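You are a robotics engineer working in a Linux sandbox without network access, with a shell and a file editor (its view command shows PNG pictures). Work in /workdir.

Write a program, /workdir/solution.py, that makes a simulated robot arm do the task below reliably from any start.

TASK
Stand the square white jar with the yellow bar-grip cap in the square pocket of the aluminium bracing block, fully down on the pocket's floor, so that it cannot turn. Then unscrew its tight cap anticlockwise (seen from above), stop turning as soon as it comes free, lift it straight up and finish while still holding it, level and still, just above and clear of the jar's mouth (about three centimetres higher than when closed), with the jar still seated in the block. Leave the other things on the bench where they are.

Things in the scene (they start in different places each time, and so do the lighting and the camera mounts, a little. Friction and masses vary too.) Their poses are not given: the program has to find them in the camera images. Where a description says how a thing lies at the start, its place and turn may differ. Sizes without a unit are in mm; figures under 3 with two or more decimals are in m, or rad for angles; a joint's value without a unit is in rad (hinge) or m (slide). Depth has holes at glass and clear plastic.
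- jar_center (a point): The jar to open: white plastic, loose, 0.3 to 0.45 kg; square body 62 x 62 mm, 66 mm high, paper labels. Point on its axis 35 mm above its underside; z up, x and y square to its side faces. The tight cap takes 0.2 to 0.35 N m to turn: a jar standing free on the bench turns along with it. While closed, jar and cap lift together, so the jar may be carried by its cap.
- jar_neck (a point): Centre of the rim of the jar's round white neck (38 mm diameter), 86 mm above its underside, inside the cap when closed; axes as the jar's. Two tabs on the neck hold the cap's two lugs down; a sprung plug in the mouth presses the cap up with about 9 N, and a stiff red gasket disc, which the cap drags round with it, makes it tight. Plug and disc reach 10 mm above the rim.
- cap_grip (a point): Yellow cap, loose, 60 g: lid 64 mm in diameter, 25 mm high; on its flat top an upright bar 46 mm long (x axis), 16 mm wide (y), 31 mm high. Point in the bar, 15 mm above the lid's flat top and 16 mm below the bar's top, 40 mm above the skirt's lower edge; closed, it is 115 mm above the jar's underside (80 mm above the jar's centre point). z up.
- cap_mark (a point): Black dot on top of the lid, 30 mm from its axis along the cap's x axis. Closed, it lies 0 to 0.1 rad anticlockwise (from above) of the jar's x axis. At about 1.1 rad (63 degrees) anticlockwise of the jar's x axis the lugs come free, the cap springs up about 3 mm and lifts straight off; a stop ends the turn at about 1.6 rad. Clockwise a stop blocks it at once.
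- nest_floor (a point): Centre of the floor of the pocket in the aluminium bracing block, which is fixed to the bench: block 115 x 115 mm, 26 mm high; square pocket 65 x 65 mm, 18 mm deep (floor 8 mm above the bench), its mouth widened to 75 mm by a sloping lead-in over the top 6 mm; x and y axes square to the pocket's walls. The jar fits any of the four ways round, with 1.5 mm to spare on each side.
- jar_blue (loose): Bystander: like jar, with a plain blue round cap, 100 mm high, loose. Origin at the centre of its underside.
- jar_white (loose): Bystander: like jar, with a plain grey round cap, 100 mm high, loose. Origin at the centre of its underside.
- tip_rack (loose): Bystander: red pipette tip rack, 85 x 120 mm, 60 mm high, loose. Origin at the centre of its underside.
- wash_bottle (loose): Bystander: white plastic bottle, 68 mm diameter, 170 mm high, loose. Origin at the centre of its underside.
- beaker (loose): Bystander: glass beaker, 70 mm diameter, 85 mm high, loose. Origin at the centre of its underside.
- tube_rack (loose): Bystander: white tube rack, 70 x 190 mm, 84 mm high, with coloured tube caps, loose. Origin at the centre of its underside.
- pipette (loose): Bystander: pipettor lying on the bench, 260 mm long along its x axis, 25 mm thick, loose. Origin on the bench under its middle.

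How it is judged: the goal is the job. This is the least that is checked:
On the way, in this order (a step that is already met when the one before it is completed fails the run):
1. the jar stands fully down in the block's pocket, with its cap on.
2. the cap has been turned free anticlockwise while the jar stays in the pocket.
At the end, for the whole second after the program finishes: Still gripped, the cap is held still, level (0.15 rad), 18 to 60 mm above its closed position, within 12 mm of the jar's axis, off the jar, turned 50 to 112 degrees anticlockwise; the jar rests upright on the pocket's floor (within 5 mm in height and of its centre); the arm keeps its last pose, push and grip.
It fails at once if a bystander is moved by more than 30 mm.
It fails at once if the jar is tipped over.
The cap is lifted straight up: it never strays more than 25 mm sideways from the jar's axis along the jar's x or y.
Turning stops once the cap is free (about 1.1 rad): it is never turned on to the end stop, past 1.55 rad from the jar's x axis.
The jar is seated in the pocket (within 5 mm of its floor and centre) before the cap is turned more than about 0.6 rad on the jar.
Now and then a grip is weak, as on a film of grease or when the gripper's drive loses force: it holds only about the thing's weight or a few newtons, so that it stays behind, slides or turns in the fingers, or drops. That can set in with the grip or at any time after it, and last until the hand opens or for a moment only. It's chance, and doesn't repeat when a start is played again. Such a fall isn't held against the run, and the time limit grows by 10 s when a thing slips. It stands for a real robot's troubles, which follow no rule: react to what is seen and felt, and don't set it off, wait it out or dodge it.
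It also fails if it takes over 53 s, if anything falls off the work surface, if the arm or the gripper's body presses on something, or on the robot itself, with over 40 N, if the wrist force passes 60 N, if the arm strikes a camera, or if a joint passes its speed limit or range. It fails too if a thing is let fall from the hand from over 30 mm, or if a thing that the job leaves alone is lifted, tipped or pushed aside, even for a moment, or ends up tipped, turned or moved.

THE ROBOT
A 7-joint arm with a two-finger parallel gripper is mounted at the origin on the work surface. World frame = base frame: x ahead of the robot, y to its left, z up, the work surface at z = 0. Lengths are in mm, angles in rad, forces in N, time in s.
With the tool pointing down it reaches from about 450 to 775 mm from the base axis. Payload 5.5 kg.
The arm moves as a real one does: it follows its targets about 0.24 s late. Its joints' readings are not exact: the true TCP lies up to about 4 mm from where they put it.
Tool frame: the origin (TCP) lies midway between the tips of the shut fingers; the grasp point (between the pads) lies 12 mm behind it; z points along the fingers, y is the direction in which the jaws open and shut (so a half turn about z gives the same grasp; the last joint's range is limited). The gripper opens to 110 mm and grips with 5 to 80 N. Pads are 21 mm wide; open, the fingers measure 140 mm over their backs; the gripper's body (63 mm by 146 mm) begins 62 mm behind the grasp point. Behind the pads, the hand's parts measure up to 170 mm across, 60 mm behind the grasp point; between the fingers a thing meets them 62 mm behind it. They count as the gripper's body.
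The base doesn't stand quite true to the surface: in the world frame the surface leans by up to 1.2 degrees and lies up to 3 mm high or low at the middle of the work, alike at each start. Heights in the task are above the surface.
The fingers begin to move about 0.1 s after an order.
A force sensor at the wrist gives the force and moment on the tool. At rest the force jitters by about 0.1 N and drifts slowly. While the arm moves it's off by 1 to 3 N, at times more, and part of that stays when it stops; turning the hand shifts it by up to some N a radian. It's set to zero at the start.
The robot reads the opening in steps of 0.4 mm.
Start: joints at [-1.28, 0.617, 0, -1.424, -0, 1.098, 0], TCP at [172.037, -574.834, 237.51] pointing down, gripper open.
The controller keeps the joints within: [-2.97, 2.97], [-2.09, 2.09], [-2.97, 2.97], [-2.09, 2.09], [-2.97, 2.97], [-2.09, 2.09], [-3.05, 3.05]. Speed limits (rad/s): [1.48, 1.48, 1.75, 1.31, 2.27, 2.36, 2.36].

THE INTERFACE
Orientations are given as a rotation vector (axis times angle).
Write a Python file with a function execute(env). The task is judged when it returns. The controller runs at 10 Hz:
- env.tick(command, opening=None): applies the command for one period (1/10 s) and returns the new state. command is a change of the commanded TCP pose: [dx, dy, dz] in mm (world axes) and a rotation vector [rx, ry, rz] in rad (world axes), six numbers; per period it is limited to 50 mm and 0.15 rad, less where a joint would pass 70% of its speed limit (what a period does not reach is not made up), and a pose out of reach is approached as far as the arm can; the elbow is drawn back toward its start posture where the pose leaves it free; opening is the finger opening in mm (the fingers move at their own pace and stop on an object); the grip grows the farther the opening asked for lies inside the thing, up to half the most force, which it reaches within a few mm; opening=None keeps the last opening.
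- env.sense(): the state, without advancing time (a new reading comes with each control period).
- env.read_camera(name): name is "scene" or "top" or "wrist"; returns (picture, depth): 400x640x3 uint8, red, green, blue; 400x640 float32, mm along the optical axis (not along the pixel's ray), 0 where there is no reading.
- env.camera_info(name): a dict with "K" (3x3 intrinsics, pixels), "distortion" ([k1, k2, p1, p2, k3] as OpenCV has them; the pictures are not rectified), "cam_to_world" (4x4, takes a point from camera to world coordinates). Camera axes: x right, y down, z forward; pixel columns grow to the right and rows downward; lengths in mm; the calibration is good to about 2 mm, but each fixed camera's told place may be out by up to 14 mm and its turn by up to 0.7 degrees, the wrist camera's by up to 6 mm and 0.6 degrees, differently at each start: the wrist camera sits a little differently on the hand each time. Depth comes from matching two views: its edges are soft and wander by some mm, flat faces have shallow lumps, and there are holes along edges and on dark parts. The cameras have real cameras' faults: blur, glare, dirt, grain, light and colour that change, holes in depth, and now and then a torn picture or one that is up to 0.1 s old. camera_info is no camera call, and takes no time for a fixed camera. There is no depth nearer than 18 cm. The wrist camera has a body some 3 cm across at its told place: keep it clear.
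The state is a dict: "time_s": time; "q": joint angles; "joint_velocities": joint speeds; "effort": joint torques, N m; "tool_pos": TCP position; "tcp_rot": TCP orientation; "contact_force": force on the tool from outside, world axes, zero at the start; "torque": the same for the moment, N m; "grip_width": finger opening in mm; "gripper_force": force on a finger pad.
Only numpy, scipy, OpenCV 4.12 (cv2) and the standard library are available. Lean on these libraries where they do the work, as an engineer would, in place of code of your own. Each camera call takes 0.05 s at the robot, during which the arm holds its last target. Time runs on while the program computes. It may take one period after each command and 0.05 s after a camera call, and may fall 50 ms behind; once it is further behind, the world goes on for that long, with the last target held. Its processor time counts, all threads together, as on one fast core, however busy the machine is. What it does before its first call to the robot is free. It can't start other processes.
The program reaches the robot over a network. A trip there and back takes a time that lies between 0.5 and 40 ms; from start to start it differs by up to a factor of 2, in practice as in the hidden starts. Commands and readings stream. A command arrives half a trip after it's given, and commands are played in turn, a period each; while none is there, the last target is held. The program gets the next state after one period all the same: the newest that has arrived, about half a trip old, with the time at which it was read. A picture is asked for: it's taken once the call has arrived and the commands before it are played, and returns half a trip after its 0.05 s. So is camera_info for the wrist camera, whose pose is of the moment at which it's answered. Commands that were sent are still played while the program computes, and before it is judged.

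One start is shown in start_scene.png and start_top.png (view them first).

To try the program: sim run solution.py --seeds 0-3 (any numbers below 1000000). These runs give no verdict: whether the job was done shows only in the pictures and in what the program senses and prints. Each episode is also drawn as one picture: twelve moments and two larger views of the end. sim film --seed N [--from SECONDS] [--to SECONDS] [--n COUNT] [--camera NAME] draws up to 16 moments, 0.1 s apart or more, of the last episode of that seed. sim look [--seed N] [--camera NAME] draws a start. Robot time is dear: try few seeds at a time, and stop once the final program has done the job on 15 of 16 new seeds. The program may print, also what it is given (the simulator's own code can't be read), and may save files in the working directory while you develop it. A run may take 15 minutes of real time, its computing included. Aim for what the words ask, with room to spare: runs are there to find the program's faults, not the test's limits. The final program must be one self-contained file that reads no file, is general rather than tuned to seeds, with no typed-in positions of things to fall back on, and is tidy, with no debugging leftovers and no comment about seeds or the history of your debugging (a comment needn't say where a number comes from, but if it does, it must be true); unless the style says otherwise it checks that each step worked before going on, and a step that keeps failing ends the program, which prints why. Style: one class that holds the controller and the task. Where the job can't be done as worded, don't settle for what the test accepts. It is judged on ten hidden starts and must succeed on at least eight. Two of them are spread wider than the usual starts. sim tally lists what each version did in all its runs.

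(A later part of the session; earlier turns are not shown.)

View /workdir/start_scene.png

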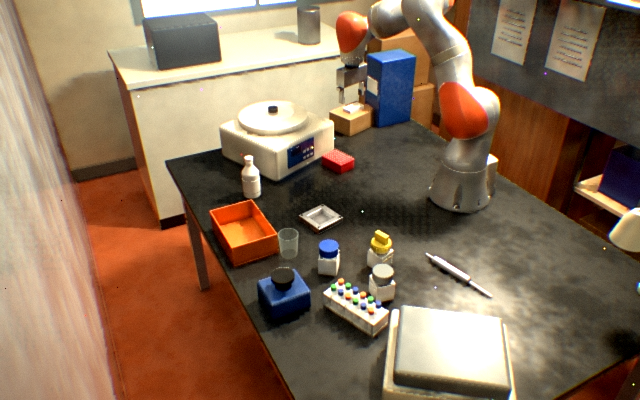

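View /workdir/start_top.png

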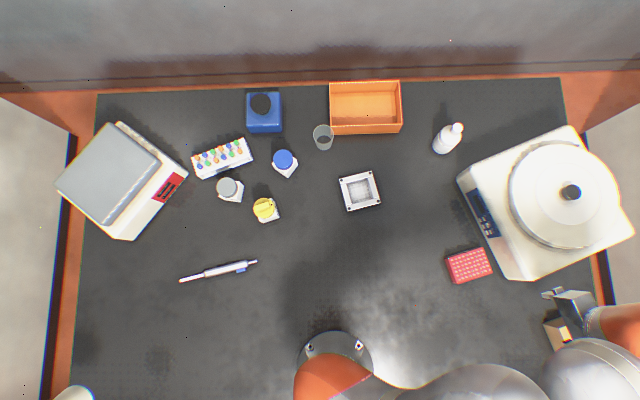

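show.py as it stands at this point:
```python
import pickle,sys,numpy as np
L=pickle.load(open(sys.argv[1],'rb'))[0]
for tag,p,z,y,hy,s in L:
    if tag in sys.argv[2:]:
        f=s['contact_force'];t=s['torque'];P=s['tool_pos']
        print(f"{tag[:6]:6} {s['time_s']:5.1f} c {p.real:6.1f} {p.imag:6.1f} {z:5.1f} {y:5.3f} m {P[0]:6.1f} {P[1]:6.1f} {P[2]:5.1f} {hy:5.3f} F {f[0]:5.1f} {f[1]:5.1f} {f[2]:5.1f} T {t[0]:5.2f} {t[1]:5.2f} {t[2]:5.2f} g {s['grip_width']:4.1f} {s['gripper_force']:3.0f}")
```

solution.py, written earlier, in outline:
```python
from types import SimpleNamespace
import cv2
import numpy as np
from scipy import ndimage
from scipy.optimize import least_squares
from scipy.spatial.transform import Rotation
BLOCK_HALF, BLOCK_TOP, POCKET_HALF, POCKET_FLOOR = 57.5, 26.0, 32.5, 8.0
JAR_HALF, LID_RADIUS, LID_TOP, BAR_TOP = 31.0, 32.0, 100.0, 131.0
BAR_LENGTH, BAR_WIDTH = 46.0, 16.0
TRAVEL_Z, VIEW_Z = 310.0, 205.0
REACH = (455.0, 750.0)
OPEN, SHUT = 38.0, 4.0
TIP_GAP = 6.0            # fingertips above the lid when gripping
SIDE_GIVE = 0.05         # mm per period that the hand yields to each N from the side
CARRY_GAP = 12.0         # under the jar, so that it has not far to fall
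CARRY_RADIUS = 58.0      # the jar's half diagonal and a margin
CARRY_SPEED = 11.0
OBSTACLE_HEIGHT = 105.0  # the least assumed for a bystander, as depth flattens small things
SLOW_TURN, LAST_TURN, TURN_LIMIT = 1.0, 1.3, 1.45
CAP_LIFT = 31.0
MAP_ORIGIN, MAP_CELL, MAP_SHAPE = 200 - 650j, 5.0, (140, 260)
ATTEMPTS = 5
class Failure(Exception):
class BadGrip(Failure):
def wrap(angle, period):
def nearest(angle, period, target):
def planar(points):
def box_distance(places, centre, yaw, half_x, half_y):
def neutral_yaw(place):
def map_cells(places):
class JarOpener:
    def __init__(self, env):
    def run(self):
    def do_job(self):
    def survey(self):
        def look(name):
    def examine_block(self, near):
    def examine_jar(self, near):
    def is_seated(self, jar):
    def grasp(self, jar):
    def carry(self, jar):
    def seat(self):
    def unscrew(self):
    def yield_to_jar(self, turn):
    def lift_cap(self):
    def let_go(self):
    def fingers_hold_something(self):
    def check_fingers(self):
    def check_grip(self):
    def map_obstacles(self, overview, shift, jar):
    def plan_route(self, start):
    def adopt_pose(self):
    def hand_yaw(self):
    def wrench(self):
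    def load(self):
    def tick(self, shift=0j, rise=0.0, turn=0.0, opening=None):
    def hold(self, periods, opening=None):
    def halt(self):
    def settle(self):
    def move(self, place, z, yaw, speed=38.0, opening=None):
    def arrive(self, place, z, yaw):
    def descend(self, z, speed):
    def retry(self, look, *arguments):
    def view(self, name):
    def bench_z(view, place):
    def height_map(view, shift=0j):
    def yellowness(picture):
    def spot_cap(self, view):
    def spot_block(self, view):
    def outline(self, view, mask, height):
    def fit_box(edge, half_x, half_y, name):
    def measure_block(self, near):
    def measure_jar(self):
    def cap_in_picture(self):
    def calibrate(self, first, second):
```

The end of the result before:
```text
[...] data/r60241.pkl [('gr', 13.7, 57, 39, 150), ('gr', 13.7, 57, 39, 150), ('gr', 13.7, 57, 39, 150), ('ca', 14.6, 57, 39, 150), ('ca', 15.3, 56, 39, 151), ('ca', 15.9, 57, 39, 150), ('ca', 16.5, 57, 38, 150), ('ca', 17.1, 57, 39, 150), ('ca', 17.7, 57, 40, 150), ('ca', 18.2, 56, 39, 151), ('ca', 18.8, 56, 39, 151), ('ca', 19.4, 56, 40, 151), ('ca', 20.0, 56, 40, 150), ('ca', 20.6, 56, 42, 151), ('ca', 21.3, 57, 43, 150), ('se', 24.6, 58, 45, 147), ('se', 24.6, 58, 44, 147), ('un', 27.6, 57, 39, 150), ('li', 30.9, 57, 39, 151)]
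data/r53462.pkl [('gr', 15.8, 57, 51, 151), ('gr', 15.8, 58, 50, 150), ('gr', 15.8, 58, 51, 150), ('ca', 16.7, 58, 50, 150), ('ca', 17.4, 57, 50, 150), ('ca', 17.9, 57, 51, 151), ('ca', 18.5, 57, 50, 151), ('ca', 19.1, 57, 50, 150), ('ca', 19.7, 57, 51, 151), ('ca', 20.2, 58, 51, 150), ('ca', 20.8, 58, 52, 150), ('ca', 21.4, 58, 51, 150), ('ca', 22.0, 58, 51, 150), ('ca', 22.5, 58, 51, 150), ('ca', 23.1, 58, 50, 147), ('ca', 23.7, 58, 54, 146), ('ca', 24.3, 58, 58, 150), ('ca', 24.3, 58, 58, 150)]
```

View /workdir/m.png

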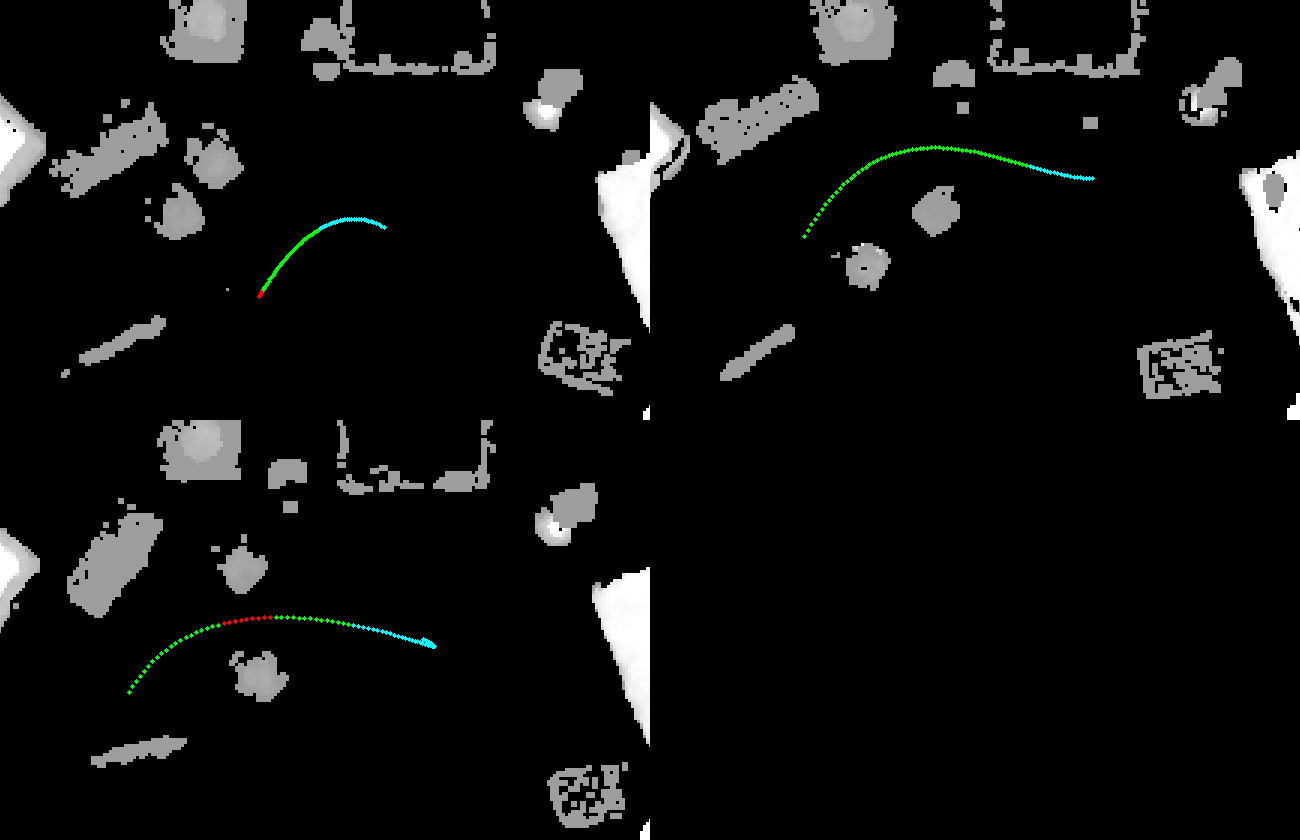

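```bash
cd /workdir; cat > b.py <<'E'
import pickle,cv2,numpy as np
from solution import *
rows=[]
for f,idx in (('r52075',(0,9,11,12,14,19)),('r60241',(0,13,14,15,17,18)),('r53462',(0,10,13,14,15,16))):
    L,S=pickle.load(open(f'data/{f}.pkl','rb'))
    a=[];b=[]
    for i in idx:
        im=S['pics'][i][3][130:300,200:440];a.append(im[...,::-1])
        b.append(cv2.applyColorMap(JarOpener.yellowness(im),cv2.COLORMAP_JET))
    rows+=[np.hstack(a),np.hstack(b)]
cv2.imwrite('m.png',np.vstack(rows))
E
python3 b.py; python3 show.py data/r52075.pkl seat unscrew lift_cap| cut -c1-130
```

View /workdir/m.png

```text
seat    19.9 c  520.7  -73.6 140.1 1.468 m  521.0  -72.9 142.0 1.470 F  -0.2   0.1  -4.1 T -0.00  0.02  0.01 g 15.8  40
seat    20.0 c  520.7  -73.6 138.1 1.468 m  520.8  -73.3 141.6 1.469 F  -0.2   0.2  -3.8 T  0.01  0.01  0.00 g 15.8  40
seat    20.1 c  520.7  -73.6 136.1 1.468 m  520.7  -73.5 140.4 1.468 F  -0.2   0.1  -3.9 T  0.00  0.01  0.01 g 15.8  40
seat    20.2 c  520.7  -73.6 134.3 1.468 m  520.6  -73.6 138.8 1.468 F   0.1   0.2  -3.6 T  0.01  0.02  0.01 g 15.8  40
seat    20.3 c  520.7  -73.6 133.0 1.468 m  520.6  -73.6 137.0 1.468 F  -0.2   0.2  -3.8 T  0.01  0.01  0.01 g 15.8  40
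seat    20.4 c  520.7  -73.6 132.0 1.468 m  520.6  -73.6 135.3 1.468 F   0.1  -0.0  -4.2 T  0.01  0.01  0.01 g 15.8  40
seat    20.5 c  520.7  -73.6 131.0 1.468 m  520.6  -73.6 133.8 1.468 F  -0.3   0.4  -4.0 T  0.01  0.02  0.01 g 15.8  40
seat    20.6 c  520.7  -73.6 130.0 1.468 m  520.6  -73.6 132.6 1.468 F  -0.0  -0.0  -4.1 T  0.01  0.01  0.00 g 15.8  40
seat    20.7 c  520.7  -73.6 129.0 1.469 m  520.6  -73.6 131.5 1.468 F  -0.3   0.1  -4.0 T  0.01  0.01  0.01 g 15.8  40
seat    20.8 c  520.7  -73.6 128.0 1.469 m  520.6  -73.6 130.5 1.468 F  -0.2   0.2  -4.1 T  0.00  0.01  0.00 g 15.8  40
seat    20.9 c  520.7  -73.6 127.0 1.469 m  520.5  -73.6 129.4 1.469 F  -0.2   0.2  -4.0 T  0.01  0.01  0.00 g 15.8  40
seat    21.0 c  520.6  -73.6 126.0 1.469 m  520.5  -73.6 128.4 1.469 F  -0.2   0.0  -4.3 T  0.00  0.01  0.01 g 15.8  40
seat    21.1 c  520.6  -73.6 125.0 1.469 m  520.5  -73.6 127.4 1.469 F  -0.2   0.4  -4.2 T  0.01  0.03  0.01 g 15.8  40
seat    21.2 c  520.6  -73.6 124.0 1.469 m  520.5  -73.5 126.4 1.469 F  -0.4   0.5  -4.1 T  0.01  0.02  0.01 g 15.8  40
seat    21.3 c  520.6  -73.5 123.0 1.469 m  520.5  -73.6 125.4 1.469 F  -0.4   0.4  -3.9 T  0.00  0.01  0.01 g 15.8  40
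seat    21.4 c  520.6  -73.5 122.0 1.470 m  520.5  -73.6 124.5 1.469 F  -0.5  -2.2  -0.7 T -0.62  0.14  0.05 g 15.8  40
seat    21.5 c  520.6  -73.6 121.2 1.471 m  520.5  -73.7 123.5 1.469 F  -0.4  -1.8  -3.7 T -0.62  0.09  0.05 g 15.8  40
seat    21.6 c  520.5  -73.7 120.2 1.472 m  520.5  -73.7 122.5 1.470 F  -0.9  -2.1  -3.6 T -0.64  0.11  0.06 g 15.8  40
seat    21.7 c  520.5  -73.8 119.2 1.473 m  520.4  -73.7 121.5 1.470 F  -0.5  -1.7  -3.5 T -0.60  0.10  0.06 g 15.8  40
seat    21.8 c  520.5  -73.9 118.2 1.474 m  520.4  -73.8 120.6 1.471 F  -0.5  -1.4  -3.6 T -0.52  0.08  0.05 g 15.8  40
seat    21.9 c  520.4  -74.0 117.2 1.475 m  520.4  -73.9 119.6 1.472 F  -0.6  -1.3  -3.9 T -0.42  0.07  0.04 g 15.8  40
seat    22.0 c  520.4  -74.0 116.2 1.476 m  520.4  -73.9 118.6 1.473 F  -0.4  -1.0  -3.3 T -0.34  0.06  0.04 g 15.8  40
seat    22.1 c  520.4  -74.1 115.2 1.477 m  520.3  -74.0 117.6 1.475 F  -0.2  -0.6  -3.6 T -0.25  0.05  0.03 g 15.8  40
seat    22.2 c  520.4  -74.1 114.4 1.478 m  520.3  -74.0 116.6 1.476 F   0.0  -0.3  -4.1 T -0.17  0.04  0.02 g 15.8  40
seat    22.3 c  520.4  -74.1 113.7 1.478 m  520.3  -74.1 115.7 1.476 F  -0.1  -0.2  -4.4 T -0.10  0.02  0.02 g 15.8  40
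seat    22.4 c  520.4  -74.1 113.2 1.478 m  520.3  -74.1 114.8 1.477 F   0.2   0.0  -4.1 T -0.06  0.02  0.02 g 15.8  40
seat    22.5 c  520.4  -74.1 112.8 1.479 m  520.3  -74.1 114.0 1.478 F  -0.2   0.4  -4.2 T -0.02  0.01  0.01 g 15.8  40
seat    22.6 c  520.4  -74.1 112.4 1.479 m  520.3  -74.1 113.5 1.478 F  -0.1   0.2  -4.2 T -0.01  0.01  0.01 g 15.8  40
seat    22.7 c  520.4  -74.1 112.0 1.479 m  520.3  -74.1 112.9 1.478 F  -0.0   0.1  -4.2 T  0.01  0.01  0.01 g 15.8  40
seat    22.8 c  520.4  -74.1 111.6 1.479 m  520.3  -74.1 112.5 1.479 F  -0.7   0.6  -2.2 T  0.05  0.11  0.00 g 15.8  40
seat    22.9 c  520.3  -74.1 111.2 1.479 m  520.3  -74.1 112.3 1.479 F  -3.3   0.1   8.0 T  0.04  0.65  0.03 g 15.8  40
seat    23.0 c  520.3  -74.1 112.3 1.479 m  520.3  -74.1 111.9 1.479 F  -3.4   0.1   8.4 T  0.02  0.67  0.03 g 15.8  40
unscre  23.2 c  520.2  -74.1 112.3 1.529 m  520.3  -74.1 112.0 1.479 F  -3.6   0.1   8.1 T -0.02  0.69  0.03 g 15.8  40
unscre  23.3 c  520.0  -74.1 112.4 1.579 m  520.3  -74.1 112.2 1.490 F  -2.2  -0.1   8.2 T -0.04  0.44 -0.03 g 15.8  40
unscre  23.4 c  519.9  -74.1 112.5 1.629 m  520.3  -74.1 112.4 1.519 F   0.3   0.6   4.1 T -0.04 -0.04 -0.04 g 15.8  40
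unscre  23.5 c  519.9  -74.0 112.5 1.679 m  520.2  -74.1 112.4 1.559 F   0.8  -0.5   1.4 T -0.13 -0.21 -0.08 g 15.8  40
unscre  23.6 c  519.9  -74.1 112.5 1.729 m  520.1  -74.2 112.4 1.605 F   0.8  -1.9   0.8 T -0.49 -0.19 -0.16 g 15.8  40
unscre  23.7 c  520.0  -74.2 112.5 1.779 m  520.1  -74.3 112.5 1.653 F   0.7  -4.3   3.0 T -0.95 -0.25 -0.25 g 15.8  40
unscre  23.8 c  520.0  -74.4 112.5 1.829 m  520.2  -74.4 112.6 1.702 F   1.6  -3.6   2.1 T -0.86 -0.39 -0.38 g 15.8  40
unscre  23.9 c  520.1  -74.6 112.6 1.879 m  520.0  -74.3 112.5 1.751 F   0.5  -0.2  -0.7 T -0.04 -0.10 -0.38 g 15.8  40
unscre  24.0 c  520.1  -74.6 112.5 1.929 m  520.0  -74.3 112.5 1.801 F   0.0   0.4  -1.0 T  0.18 -0.03 -0.40 g 15.8  40
unscre  24.1 c  520.1  -74.6 112.5 1.979 m  520.0  -74.4 112.5 1.851 F   0.1   1.9   0.6 T  0.30  0.10 -0.39 g 15.8  40
unscre  24.2 c  520.1  -74.5 112.5 2.029 m  520.0  -74.4 112.5 1.901 F  -0.4   1.8   0.6 T  0.32  0.18 -0.39 g 15.8  40
unscre  24.3 c  520.1  -74.4 112.5 2.079 m  520.0  -74.4 112.5 1.951 F  -1.3   1.6   0.4 T  0.26  0.24 -0.39 g 15.8  40
unscre  24.4 c  520.0  -74.3 112.6 2.129 m  520.0  -74.4 112.5 2.001 F  -1.1   0.7   0.3 T  0.14  0.26 -0.39 g 15.8  40
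unscre  24.5 c  520.0  -74.3 112.6 2.179 m  520.0  -74.4 112.5 2.051 F  -0.9  -0.1   0.3 T -0.04  0.25 -0.39 g 15.8  40
unscre  24.6 c  519.9  -74.3 112.6 2.229 m  519.9  -74.4 112.5 2.101 F  -1.5  -0.2   0.1 T -0.21  0.22 -0.39 g 15.8  40
unscre  24.7 c  519.9  -74.3 112.6 2.279 m  519.9  -74.4 112.5 2.151 F  -1.1  -0.8   0.3 T -0.31  0.18 -0.40 g 15.8  40
unscre  24.8 c  519.8  -74.3 112.6 2.329 m  519.9  -74.4 112.5 2.201 F   0.1  -1.8   0.6 T -0.39  0.13 -0.41 g 15.8  40
unscre  24.9 c  519.8  -74.4 112.6 2.379 m  519.8  -74.4 112.5 2.251 F  -0.7  -2.2   0.9 T -0.44  0.07 -0.41 g 15.8  40
unscre  25.0 c  519.8  -74.5 112.6 2.429 m  519.8  -74.5 112.6 2.301 F  -0.6  -2.4  -0.1 T -0.44  0.06 -0.40 g 15.8  40
unscre  25.1 c  519.7  -74.6 112.6 2.449 m  519.8  -74.5 112.6 2.351 F  -0.1  -2.3   0.3 T -0.38  0.04 -0.40 g 15.8  40
unscre  25.2 c  519.7  -74.7 112.6 2.469 m  519.8  -74.6 112.6 2.395 F  -0.1  -1.3   1.2 T -0.26  0.03 -0.39 g 15.8  40
unscre  25.3 c  519.7  -74.8 112.6 2.489 m  519.8  -74.7 112.6 2.427 F  -0.3  -0.4   1.2 T -0.11  0.04 -0.38 g 15.8  40
unscre  25.4 c  519.7  -74.8 112.6 2.509 m  519.8  -74.7 112.6 2.453 F  -0.2   0.0   1.9 T  0.02  0.06 -0.38 g 15.8  40
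unscre  25.5 c  519.7  -74.8 112.6 2.529 m  519.8  -74.8 112.6 2.476 F  -0.5   0.4   2.0 T  0.11  0.07 -0.37 g 15.8  40
unscre  25.6 c  519.7  -74.8 112.6 2.549 m  519.8  -74.8 112.7 2.497 F  -0.4   0.0   2.7 T  0.14  0.09 -0.37 g 15.8  40
unscre  25.7 c  519.7  -74.8 112.6 2.569 m  519.8  -74.8 112.7 2.518 F  -0.6   0.4   3.1 T  0.13  0.09 -0.36 g 15.8  40
unscre  25.8 c  519.6  -74.8 112.7 2.589 m  519.7  -74.8 112.7 2.538 F  -0.6   0.2   3.7 T  0.11  0.09 -0.38 g 15.8  40
unscre  25.9 c  519.6  -74.8 112.7 2.609 m  519.7  -74.8 112.7 2.558 F  -0.5   0.1   4.1 T  0.10  0.07 -0.36 g 15.8  40
unscre  26.0 c  519.6  -74.8 112.7 2.629 m  519.7  -74.8 112.8 2.578 F  -0.0   0.0   5.1 T  0.10  0.06 -0.36 g 15.8  40
unscre  26.1 c  519.6  -74.8 112.7 2.629 m  519.7  -74.8 112.8 2.598 F  -0.2   0.6   5.4 T  0.12  0.05 -0.35 g 15.8  40
unscre  26.2 c  519.6  -74.8 112.7 2.629 m  519.7  -74.8 112.9 2.614 F  -0.1   0.7   6.1 T  0.04  0.03 -0.34 g 15.8  40
unscre  26.3 c  519.6  -74.8 112.7 2.629 m  519.8  -74.8 112.9 2.622 F  -0.1   0.2   6.2 T  0.06 -0.01 -0.34 g 15.8  40
unscre  32.7 c  520.9  -74.4 113.7 2.517 m  520.9  -74.5 113.7 2.497 F  -0.7  -1.2   1.2 T -0.25  0.13 -0.02 g 15.8  40
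unscre  32.8 c  520.9  -74.5 113.7 2.537 m  520.9  -74.5 113.8 2.501 F  -0.7  -1.2   1.6 T -0.28  0.15 -0.04 g 15.8  40
unscre  32.9 c  520.8  -74.5 113.8 2.557 m  520.9  -74.5 113.8 2.513 F  -1.2  -1.4   1.5 T -0.30  0.14 -0.07 g 15.8  40
unscre  33.0 c  520.8  -74.6 113.8 2.577 m  520.9  -74.6 113.8 2.529 F  -0.4  -2.2   1.9 T -0.35 -0.02 -0.10 g 15.8  40
unscre  33.1 c  520.8  -74.7 113.8 2.597 m  520.9  -74.7 113.8 2.547 F   0.4  -2.1   2.1 T -0.43 -0.11 -0.14 g 15.8  40
unscre  33.2 c  520.8  -74.8 113.8 2.617 m  521.0  -74.8 113.9 2.566 F   1.3  -2.2   3.0 T -0.57 -0.24 -0.20 g 15.8  40
unscre  33.3 c  520.8  -74.9 113.8 2.637 m  521.0  -74.9 113.9 2.586 F   1.4  -3.4   4.0 T -0.70 -0.33 -0.22 g 15.8  40
unscre  33.4 c  520.9  -75.1 113.9 2.657 m  521.0  -75.0 114.0 2.606 F   1.3  -3.2   5.0 T -0.75 -0.29 -0.32 g 15.8  40
unscre  33.5 c  520.9  -75.1 113.9 2.657 m  521.1  -75.2 114.0 2.626 F   0.5  -2.8   5.0 T -0.67 -0.19 -0.33 g 15.8  40
unscre  33.6 c  520.9  -75.1 113.9 2.657 m  521.1  -75.2 114.0 2.642 F   0.2  -1.8   5.1 T -0.51 -0.14 -0.33 g 15.8  40
unscre  33.7 c  520.9  -75.1 113.9 2.657 m  521.1  -75.3 114.0 2.650 F   0.3  -1.6   5.3 T -0.42 -0.12 -0.34 g 15.8  40
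unscre  33.8 c  520.9  -75.1 115.9 2.657 m  521.1  -75.2 114.0 2.655 F   0.5  -1.2   4.9 T -0.33 -0.13 -0.33 g 15.8  40
unscre  33.9 c  520.9  -75.1 115.9 2.657 m  521.1  -75.2 114.4 2.656 F   0.8  -1.4   3.6 T -0.32 -0.20 -0.32 g 15.8  40
unscre  34.0 c  520.9  -75.1 115.9 2.657 m  521.1  -75.3 115.1 2.657 F   0.8  -1.1   2.6 T -0.30 -0.21 -0.31 g 15.8  40
unscre  34.1 c  520.9  -75.1 115.9 2.657 m  521.0  -75.2 115.5 2.657 F   1.5  -1.0  -3.6 T -0.24 -0.35 -0.28 g 15.8  40
unscre  34.2 c  520.9  -75.1 115.9 2.657 m  520.9  -75.2 115.6 2.657 F   1.4  -0.7  -4.1 T -0.18 -0.29 -0.27 g 15.8  40
unscre  34.3 c  520.9  -75.1 115.4 2.657 m  520.9  -75.2 115.7 2.657 F   1.2  -0.7  -3.2 T -0.20 -0.25 -0.26 g 15.8  40
unscre  34.4 c  520.9  -75.1 114.9 2.657 m  521.0  -75.2 115.7 2.657 F   1.2  -0.9  -1.3 T -0.23 -0.26 -0.27 g 15.8  40
unscre  34.5 c  520.9  -75.1 114.4 2.657 m  521.1  -75.2 115.5 2.657 F   0.8  -1.7   2.3 T -0.40 -0.24 -0.27 g 15.8  40
unscre  34.6 c  520.9  -75.1 113.9 2.657 m  521.1  -75.2 115.2 2.657 F   0.1  -1.1   4.7 T -0.30 -0.11 -0.30 g 15.8  40
unscre  34.7 c  521.1  -75.2 115.2 2.657 m  521.1  -75.2 114.8 2.657 F  -0.2  -0.9   5.2 T -0.30 -0.09 -0.30 g 15.8  40
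unscre  34.8 c  521.1  -75.3 115.2 2.677 m  521.1  -75.2 114.6 2.657 F  -0.4  -0.7   3.9 T -0.22 -0.04 -0.31 g 15.8  40
unscre  34.9 c  521.0  -75.3 115.2 2.697 m  521.1  -75.3 114.9 2.661 F  -0.5  -0.6   2.8 T -0.19  0.02 -0.32 g 15.8  40
unscre  35.0 c  521.0  -75.4 115.3 2.717 m  521.1  -75.3 115.1 2.672 F  -0.4  -0.4   2.8 T -0.18  0.06 -0.35 g 15.8  40
unscre  35.1 c  521.0  -75.4 115.3 2.737 m  521.1  -75.3 115.2 2.689 F  -0.4   0.3   1.4 T -0.08 -0.04 -0.33 g 15.8  40
unscre  35.2 c  521.0  -75.4 115.3 2.737 m  521.1  -75.4 115.3 2.707 F   0.6   0.1   0.6 T -0.02 -0.14 -0.33 g 15.8  40
unscre  35.3 c  521.0  -75.4 115.3 2.737 m  521.1  -75.4 115.3 2.722 F   0.6   0.3  -0.3 T  0.03 -0.18 -0.33 g 15.8  40
unscre  35.4 c  521.0  -75.4 115.3 2.737 m  521.1  -75.4 115.3 2.730 F   0.6   0.4   0.4 T  0.06 -0.19 -0.33 g 15.8  40
unscre  35.6 c  521.0  -75.4 117.3 2.737 m  521.1  -75.4 115.3 2.735 F   0.9   0.7  -0.3 T  0.08 -0.22 -0.33 g 15.8  40
unscre  35.7 c  521.0  -75.4 117.3 2.737 m  521.0  -75.3 115.6 2.736 F   1.1   0.7  -4.8 T  0.06 -0.29 -0.29 g 15.8  40
unscre  35.8 c  521.0  -75.4 117.3 2.737 m  521.0  -75.4 116.4 2.736 F   1.2   0.3  -3.4 T  0.01 -0.27 -0.23 g 15.8  40
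unscre  35.9 c  521.0  -75.4 117.3 2.737 m  521.1  -75.5 117.0 2.737 F   0.4  -2.3   3.3 T -0.47  0.01 -0.02 g 15.8  40
unscre  36.0 c  521.0  -75.4 117.3 2.737 m  521.1  -75.6 117.2 2.737 F   0.3  -1.9   2.8 T -0.44 -0.01 -0.02 g 15.8  40
lift_c  36.1 c  521.0  -75.4 118.8 2.737 m  521.1  -75.5 117.3 2.737 F   0.4  -1.8   2.1 T -0.42 -0.04 -0.02 g 15.8  40
lift_c  36.2 c  521.0  -75.4 120.3 2.737 m  521.1  -75.5 117.6 2.737 F   0.7  -1.0  -0.3 T -0.28 -0.14 -0.02 g 15.8  40
lift_c  36.3 c  521.0  -75.4 121.8 2.737 m  521.0  -75.4 118.5 2.737 F   0.9  -0.6  -1.4 T -0.22 -0.19 -0.02 g 15.8  40
lift_c  36.4 c  521.0  -75.4 123.3 2.737 m  521.0  -75.4 119.7 2.737 F   0.6  -0.2  -1.0 T -0.03 -0.16 -0.00 g 15.8  40
lift_c  36.5 c  521.0  -75.4 126.3 2.737 m  521.0  -75.4 121.0 2.737 F   0.4   0.1  -1.2 T -0.03 -0.14  0.00 g 15.8  40
lift_c  36.6 c  521.0  -75.4 129.3 2.737 m  521.0  -75.4 122.8 2.737 F   0.5   0.2  -1.0 T -0.03 -0.10 -0.00 g 15.8  40
lift_c  36.7 c  521.0  -75.4 132.3 2.737 m  521.0  -75.4 125.1 2.737 F   0.1   0.2  -1.3 T -0.00 -0.00  0.00 g 15.8  40
lift_c  36.8 c  521.0  -75.4 135.3 2.737 m  521.0  -75.4 127.8 2.737 F   0.0   0.4  -1.0 T  0.01 -0.01 -0.01 g 15.8  40
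lift_c  36.9 c  521.0  -75.4 138.3 2.737 m  521.0  -75.4 130.7 2.737 F  -0.0   0.2  -1.2 T  0.01 -0.01 -0.00 g 15.8  40
lift_c  37.0 c  521.0  -75.4 141.3 2.737 m  521.0  -75.4 133.7 2.737 F   0.3   0.3  -1.2 T  0.00 -0.01 -0.01 g 15.8  40
lift_c  37.1 c  521.0  -75.4 143.1 2.737 m  521.0  -75.4 136.6 2.737 F   0.1  -0.4  -1.4 T -0.01 -0.01  0.00 g 15.8  40
lift_c  37.2 c  521.0  -75.4 143.1 2.737 m  521.0  -75.4 139.4 2.737 F  -0.1   0.4  -1.3 T -0.00 -0.01 -0.00 g 15.8  40
lift_c  37.3 c  521.0  -75.4 143.1 2.737 m  521.0  -75.4 141.3 2.737 F  -0.0   0.2  -0.7 T -0.00 -0.00 -0.00 g 15.8  40
lift_c  37.4 c  521.0  -75.4 143.1 2.737 m  521.0  -75.4 142.3 2.737 F   0.2   0.5  -0.8 T  0.00 -0.00  0.00 g 15.8  40
lift_c  37.5 c  521.0  -75.4 143.1 2.737 m  521.0  -75.4 142.7 2.737 F   0.1   0.3  -0.9 T -0.00  0.00 -0.00 g 15.8  40
```

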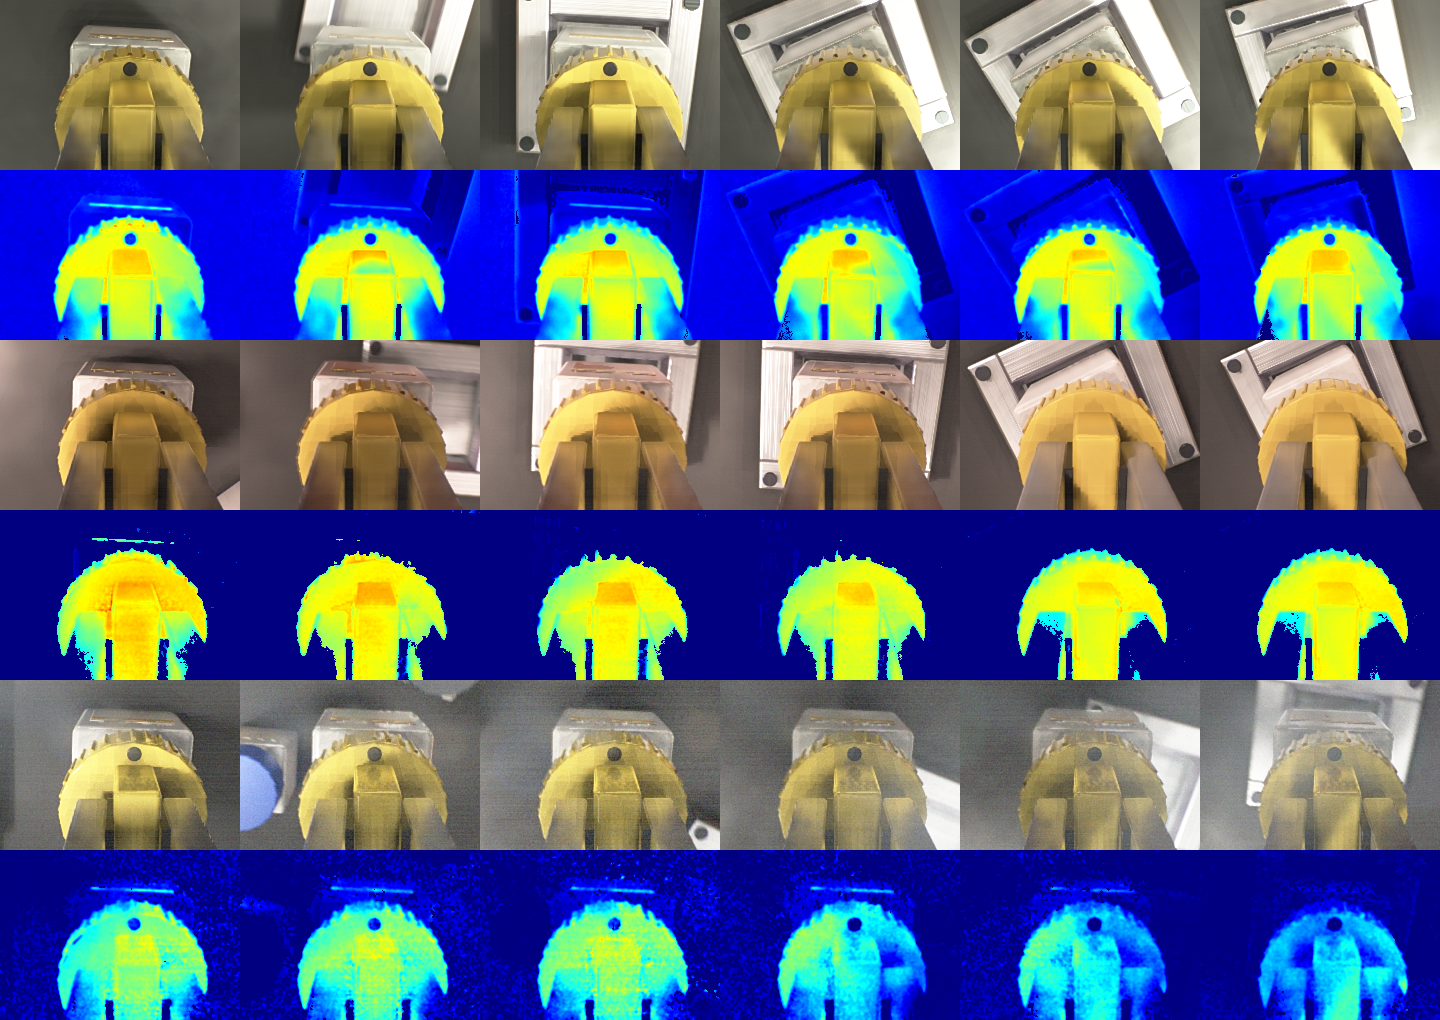

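```bash
cd /workdir; cat > b.py <<'E'
import pickle,cv2,numpy as np,time
from solution import *
def tex(im):
    g=np.log(np.float32(im[...,:2]).mean(2)+15)
    return cv2.GaussianBlur(g,(0,0),1)-cv2.GaussianBlur(g,(0,0),3)
def nodot(im):
    g=cv2.GaussianBlur(im[180:225,300:360,0],(0,0),2.5);l=cv2.minMaxLoc(g[8:-8,15:-15])[2]
    m=np.zeros(im.shape[:2],np.uint8);cv2.circle(m,(315+l[0],188+l[1]),10,1,-1);return cv2.inpaint(im,m,3,cv2.INPAINT_TELEA)
def ref(im):
    y=JarOpener.yellowness(im)[150:240,240:420];m=np.uint8(y>max(40,.5*np.percentile(y,90)))
    m=cv2.morphologyEx(m,cv2.MORPH_OPEN,np.ones((5,5)));m=cv2.morphologyEx(m,cv2.MORPH_CLOSE,np.ones((21,21)));m=cv2.erode(m,np.ones((3,3)))
    return tex(im)[150:240,240:420],m
def tr(r,im):
    S=np.nan_to_num(cv2.matchTemplate(tex(im)[130:260,236:424],r[0],cv2.TM_CCOEFF_NORMED,mask=r[1]));_,v,_,l=cv2.minMaxLoc(S)
    return f'{l[0]-4},{l[1]-20}:{v:.2f}'
def slide(im,d):
    s=146/(146+d);return cv2.warpAffine(im,np.float32([[s,0,319*(1-s)],[0,s,103*(1-s)]]),(640,400))
for f in ('r52075','r60241','r53462'):
    L,S=pickle.load(open(f'data/{f}.pkl','rb'));P=[p[3] for p in S['pics']]
    if f=='r52075':P=P[:14]
    for g in (lambda x:x,nodot):
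        r=ref(g(P[0]));print(f,*[tr(r,g(p)) for p in P[1:]]);print('   slide',*[tr(r,slide(g(P[6]),d)) for d in (-4,2,4,6,8,12,18)])
L,S=pickle.load(open('data/r52075.pkl','rb'));o=[]
C=np.array([[0,.966,.257,-66.7],[-1,0,0,3.1],[0,-.257,.966,-137.2],[0,0,0,1]]);K=np.array([[363.6,0,319.5],[0,364,199.5],[0,0,1]])
for H,sz in((32,80),(70,55)):
  row=[]
  for i in (11,12,14,18,19):
    t=S['pics'][i][1];s=[l[5] for l in L if l[5]['time_s']==t][0];T=np.eye(4);T[:3,:3]=Rotation.from_rotvec(s['tcp_rot']).as_matrix();T[:3,3]=s['tool_pos']
    T=np.linalg.inv(T@C);a=np.linspace(-sz,sz,300);z=520.8-73.6j+(a[None]+1j*a[::-1,None])*np.exp(1.42j)
    Q=np.dstack([z.real,z.imag,0*z.real+H-2])@T[:3,:3].T+T[:3,3];uv=(Q@K.T);uv=np.float32(uv[...,:2]/uv[...,2:])
    im=cv2.remap(S['pics'][i][3],uv,None,1)[...,::-1].copy();im[::30]//=2;im[:,::30]//=2;row.append(im)
  o.append(np.hstack(row))
cv2.imwrite('m.png',np.vstack(o))
E
python3 b.py;python3 show.py data/r60241.pkl unscrew lift_cap| cut -c1-130|sed -n 15,50p
```

View /workdir/m.png

```text
r52075 0,0:1.00 0,0:1.00 0,0:0.99 0,0:0.93 0,0:0.95 0,0:0.91 0,0:0.88 0,0:0.85 0,0:0.78 0,0:0.66 0,0:0.64 0,0:0.74 0,0:0.74
   slide 0,3:0.83 0,-1:0.88 0,-2:0.80 0,-3:0.70 -1,-4:0.60 -1,-6:0.45 -1,-10:0.32
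r52075 0,0:1.00 0,0:1.00 0,0:0.99 0,0:0.90 0,0:0.93 0,0:0.86 0,0:0.82 0,0:0.77 0,0:0.66 0,0:0.48 0,0:0.45 0,0:0.61 0,0:0.61
   slide 0,3:0.74 0,-1:0.81 0,-2:0.70 0,-3:0.56 0,-3:0.43 0,-5:0.25 -1,13:0.15
r60241 0,0:1.00 0,0:1.00 0,0:0.99 0,0:0.98 0,0:0.94 0,0:0.90 0,0:0.86 0,0:0.82 0,0:0.81 0,0:0.79 0,0:0.76 0,0:0.67 0,0:0.62 0,0:0.62 0,0:0.57 0,0:0.57 0,2:0.43 0,2:0.47
   slide 0,3:0.77 0,-1:0.86 0,-3:0.76 0,-4:0.63 0,-5:0.49 0,-6:0.30 1,-13:0.20
r60241 0,0:1.00 0,0:1.00 0,0:0.99 0,0:0.98 0,0:0.94 0,0:0.90 0,0:0.86 0,0:0.82 0,0:0.81 0,0:0.78 0,0:0.76 0,0:0.66 0,0:0.61 0,0:0.61 0,0:0.56 0,0:0.57 0,2:0.43 0,2:0.47
   slide 0,3:0.76 0,-1:0.86 0,-3:0.75 0,-4:0.63 0,-5:0.49 0,-6:0.29 1,-13:0.20
r53462 0,0:0.99 0,0:0.99 0,0:0.99 0,0:0.98 0,0:0.92 0,0:0.84 0,0:0.78 0,0:0.64 0,0:0.68 0,0:0.61 0,0:0.64 0,0:0.63 0,0:0.65 0,0:0.56 0,0:0.53 0,1:0.41 0,0:0.47
   slide 1,3:0.78 0,-1:0.81 -1,-3:0.74 -1,-4:0.68 -1,-5:0.61 -2,-7:0.47 -2,-11:0.32
r53462 0,0:0.99 0,0:0.99 0,0:0.98 0,0:0.97 0,0:0.89 0,0:0.78 0,0:0.71 0,0:0.56 0,0:0.59 0,0:0.51 0,0:0.53 0,0:0.51 0,0:0.55 0,0:0.43 0,0:0.40 0,1:0.30 0,1:0.37
   slide 1,3:0.70 0,-1:0.75 -1,-3:0.67 -1,-4:0.59 -1,-5:0.49 -2,-7:0.35 -3,-10:0.21
unscre  26.2 c  602.3 -171.5 115.4 4.031 m  602.4 -171.5 115.3 3.899 F  -0.9   0.9   1.1 T  0.21  0.19 -0.37 g 15.8  40
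unscre  26.3 c  602.3 -171.4 115.4 4.081 m  602.4 -171.5 115.3 3.949 F  -0.8   0.7   1.2 T  0.19  0.18 -0.37 g 15.8  40
unscre  26.4 c  602.3 -171.4 115.4 4.131 m  602.3 -171.4 115.3 3.999 F  -1.0   0.4   0.1 T  0.18  0.16 -0.37 g 15.8  40
unscre  26.5 c  602.2 -171.4 115.4 4.181 m  602.3 -171.4 115.4 4.049 F  -0.4   0.5   0.6 T  0.16  0.15 -0.37 g 15.8  40
unscre  26.6 c  602.2 -171.3 115.4 4.231 m  602.2 -171.4 115.4 4.099 F  -0.6   0.4   0.6 T  0.14  0.16 -0.37 g 15.8  40
unscre  26.7 c  602.1 -171.3 115.4 4.251 m  602.2 -171.4 115.4 4.149 F  -0.9  -0.0   1.4 T  0.11  0.19 -0.37 g 15.8  40
unscre  26.8 c  602.1 -171.3 115.4 4.271 m  602.1 -171.4 115.4 4.194 F  -1.2  -0.0   1.7 T  0.11  0.22 -0.36 g 15.8  40
unscre  26.9 c  602.0 -171.3 115.4 4.291 m  602.1 -171.3 115.4 4.227 F  -1.1   0.1   2.5 T  0.11  0.25 -0.35 g 15.8  40
unscre  27.0 c  602.0 -171.3 115.4 4.311 m  602.1 -171.4 115.4 4.253 F  -0.8   0.0   2.0 T  0.10  0.24 -0.36 g 15.8  40
unscre  27.1 c  601.9 -171.3 115.4 4.331 m  602.1 -171.3 115.5 4.276 F  -0.3   0.6   3.1 T  0.27  0.14 -0.35 g 15.8  40
unscre  27.2 c  601.9 -171.3 115.5 4.351 m  602.0 -171.3 115.5 4.297 F  -0.7   0.7   3.7 T  0.22  0.17 -0.35 g 15.8  40
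unscre  27.3 c  601.9 -171.2 115.5 4.371 m  602.0 -171.3 115.6 4.318 F  -0.9   0.6   4.6 T  0.14  0.22 -0.34 g 15.8  40
unscre  27.4 c  601.9 -171.2 115.5 4.371 m  602.0 -171.3 115.6 4.338 F  -1.2   0.4   5.6 T  0.14  0.27 -0.34 g 15.8  40
unscre  27.5 c  601.9 -171.2 115.5 4.371 m  602.0 -171.3 115.7 4.355 F  -1.3   0.4   6.6 T  0.13  0.29 -0.32 g 15.8  40
unscre  27.6 c  601.9 -171.2 115.5 4.371 m  602.0 -171.3 115.7 4.364 F  -1.5   0.2   7.0 T  0.14  0.29 -0.33 g 15.8  40
unscre  27.8 c  601.9 -171.2 117.5 4.371 m  602.0 -171.3 115.7 4.370 F  -1.2   0.3   6.7 T  0.14  0.28 -0.32 g 15.8  40
unscre  27.9 c  601.9 -171.2 117.5 4.371 m  601.9 -171.3 116.1 4.370 F  -1.0   0.6   5.9 T  0.15  0.29 -0.33 g 15.8  40
unscre  28.0 c  601.9 -171.2 117.5 4.371 m  601.9 -171.3 116.8 4.371 F  -1.2   0.3   5.4 T  0.16  0.27 -0.32 g 15.8  40
unscre  28.1 c  601.9 -171.2 117.5 4.371 m  601.9 -171.3 117.2 4.371 F  -1.1   0.3   4.6 T  0.16  0.22 -0.32 g 15.8  40
unscre  28.2 c  601.9 -171.2 117.5 4.371 m  601.9 -171.2 117.5 4.371 F  -0.8   0.4   4.2 T  0.15  0.21 -0.31 g 15.8  40
lift_c  28.3 c  601.9 -171.2 119.0 4.371 m  601.9 -171.3 117.6 4.371 F  -0.6   0.3   3.9 T  0.15  0.16 -0.31 g 15.8  40
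lift_c  28.4 c  601.9 -171.2 120.5 4.371 m  601.9 -171.2 117.8 4.371 F  -0.1   0.2   3.1 T  0.14  0.12 -0.31 g 15.8  40
lift_c  28.5 c  601.9 -171.2 122.0 4.371 m  601.9 -171.2 118.5 4.371 F   0.7  -0.0  -3.0 T  0.03 -0.15 -0.27 g 15.8  40
lift_c  28.6 c  601.9 -171.2 123.5 4.371 m  601.9 -171.2 119.7 4.371 F   0.3  -0.3  -2.2 T  0.04 -0.09 -0.18 g 15.8  40
lift_c  28.7 c  601.9 -171.2 125.0 4.371 m  601.9 -171.2 121.1 4.371 F  -0.0  -0.4  -0.6 T  0.00 -0.01 -0.00 g 15.8  40
lift_c  28.8 c  601.9 -171.2 126.5 4.371 m  601.9 -171.2 122.6 4.371 F   0.0  -0.3  -0.8 T -0.00 -0.01 -0.02 g 15.8  40
lift_c  28.9 c  601.9 -171.2 129.5 4.371 m  601.9 -171.2 124.0 4.371 F   0.0  -0.6  -0.9 T -0.01 -0.01  0.00 g 15.8  40
lift_c  29.0 c  601.9 -171.2 132.5 4.371 m  601.9 -171.2 125.8 4.371 F  -0.0  -0.1  -1.2 T -0.01  0.00 -0.00 g 15.8  40
lift_c  29.1 c  601.9 -171.2 135.5 4.371 m  601.9 -171.2 128.1 4.371 F   0.1  -0.2  -1.2 T -0.00 -0.01 -0.00 g 15.8  40
lift_c  29.2 c  601.9 -171.2 138.5 4.371 m  601.9 -171.3 130.8 4.371 F   0.5  -0.0  -0.8 T -0.00 -0.01 -0.00 g 15.8  40
lift_c  29.3 c  601.9 -171.2 141.5 4.371 m  601.9 -171.2 133.7 4.371 F   0.0  -0.0  -0.6 T -0.00 -0.01 -0.00 g 15.8  40
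lift_c  29.4 c  601.9 -171.2 144.5 4.371 m  601.9 -171.2 136.6 4.371 F  -0.1  -0.4  -1.2 T -0.00 -0.01 -0.01 g 15.8  40
lift_c  29.5 c  601.9 -171.2 146.3 4.371 m  601.9 -171.3 139.6 4.371 F   0.5  -0.2  -1.0 T -0.01 -0.01 -0.00 g 15.8  40
lift_c  29.6 c  601.9 -171.2 146.3 4.371 m  601.9 -171.3 142.4 4.371 F   0.1  -0.1  -0.5 T -0.01 -0.01  0.00 g 15.8  40
lift_c  29.7 c  601.9 -171.2 146.3 4.371 m  601.9 -171.3 144.4 4.371 F  -0.1  -0.5  -0.6 T -0.01 -0.01  0.00 g 15.8  40
lift_c  29.8 c  601.9 -171.2 146.3 4.371 m  601.9 -171.3 145.4 4.371 F  -0.2  -0.3  -0.6 T -0.00 -0.00 -0.01 g 15.8  40
```

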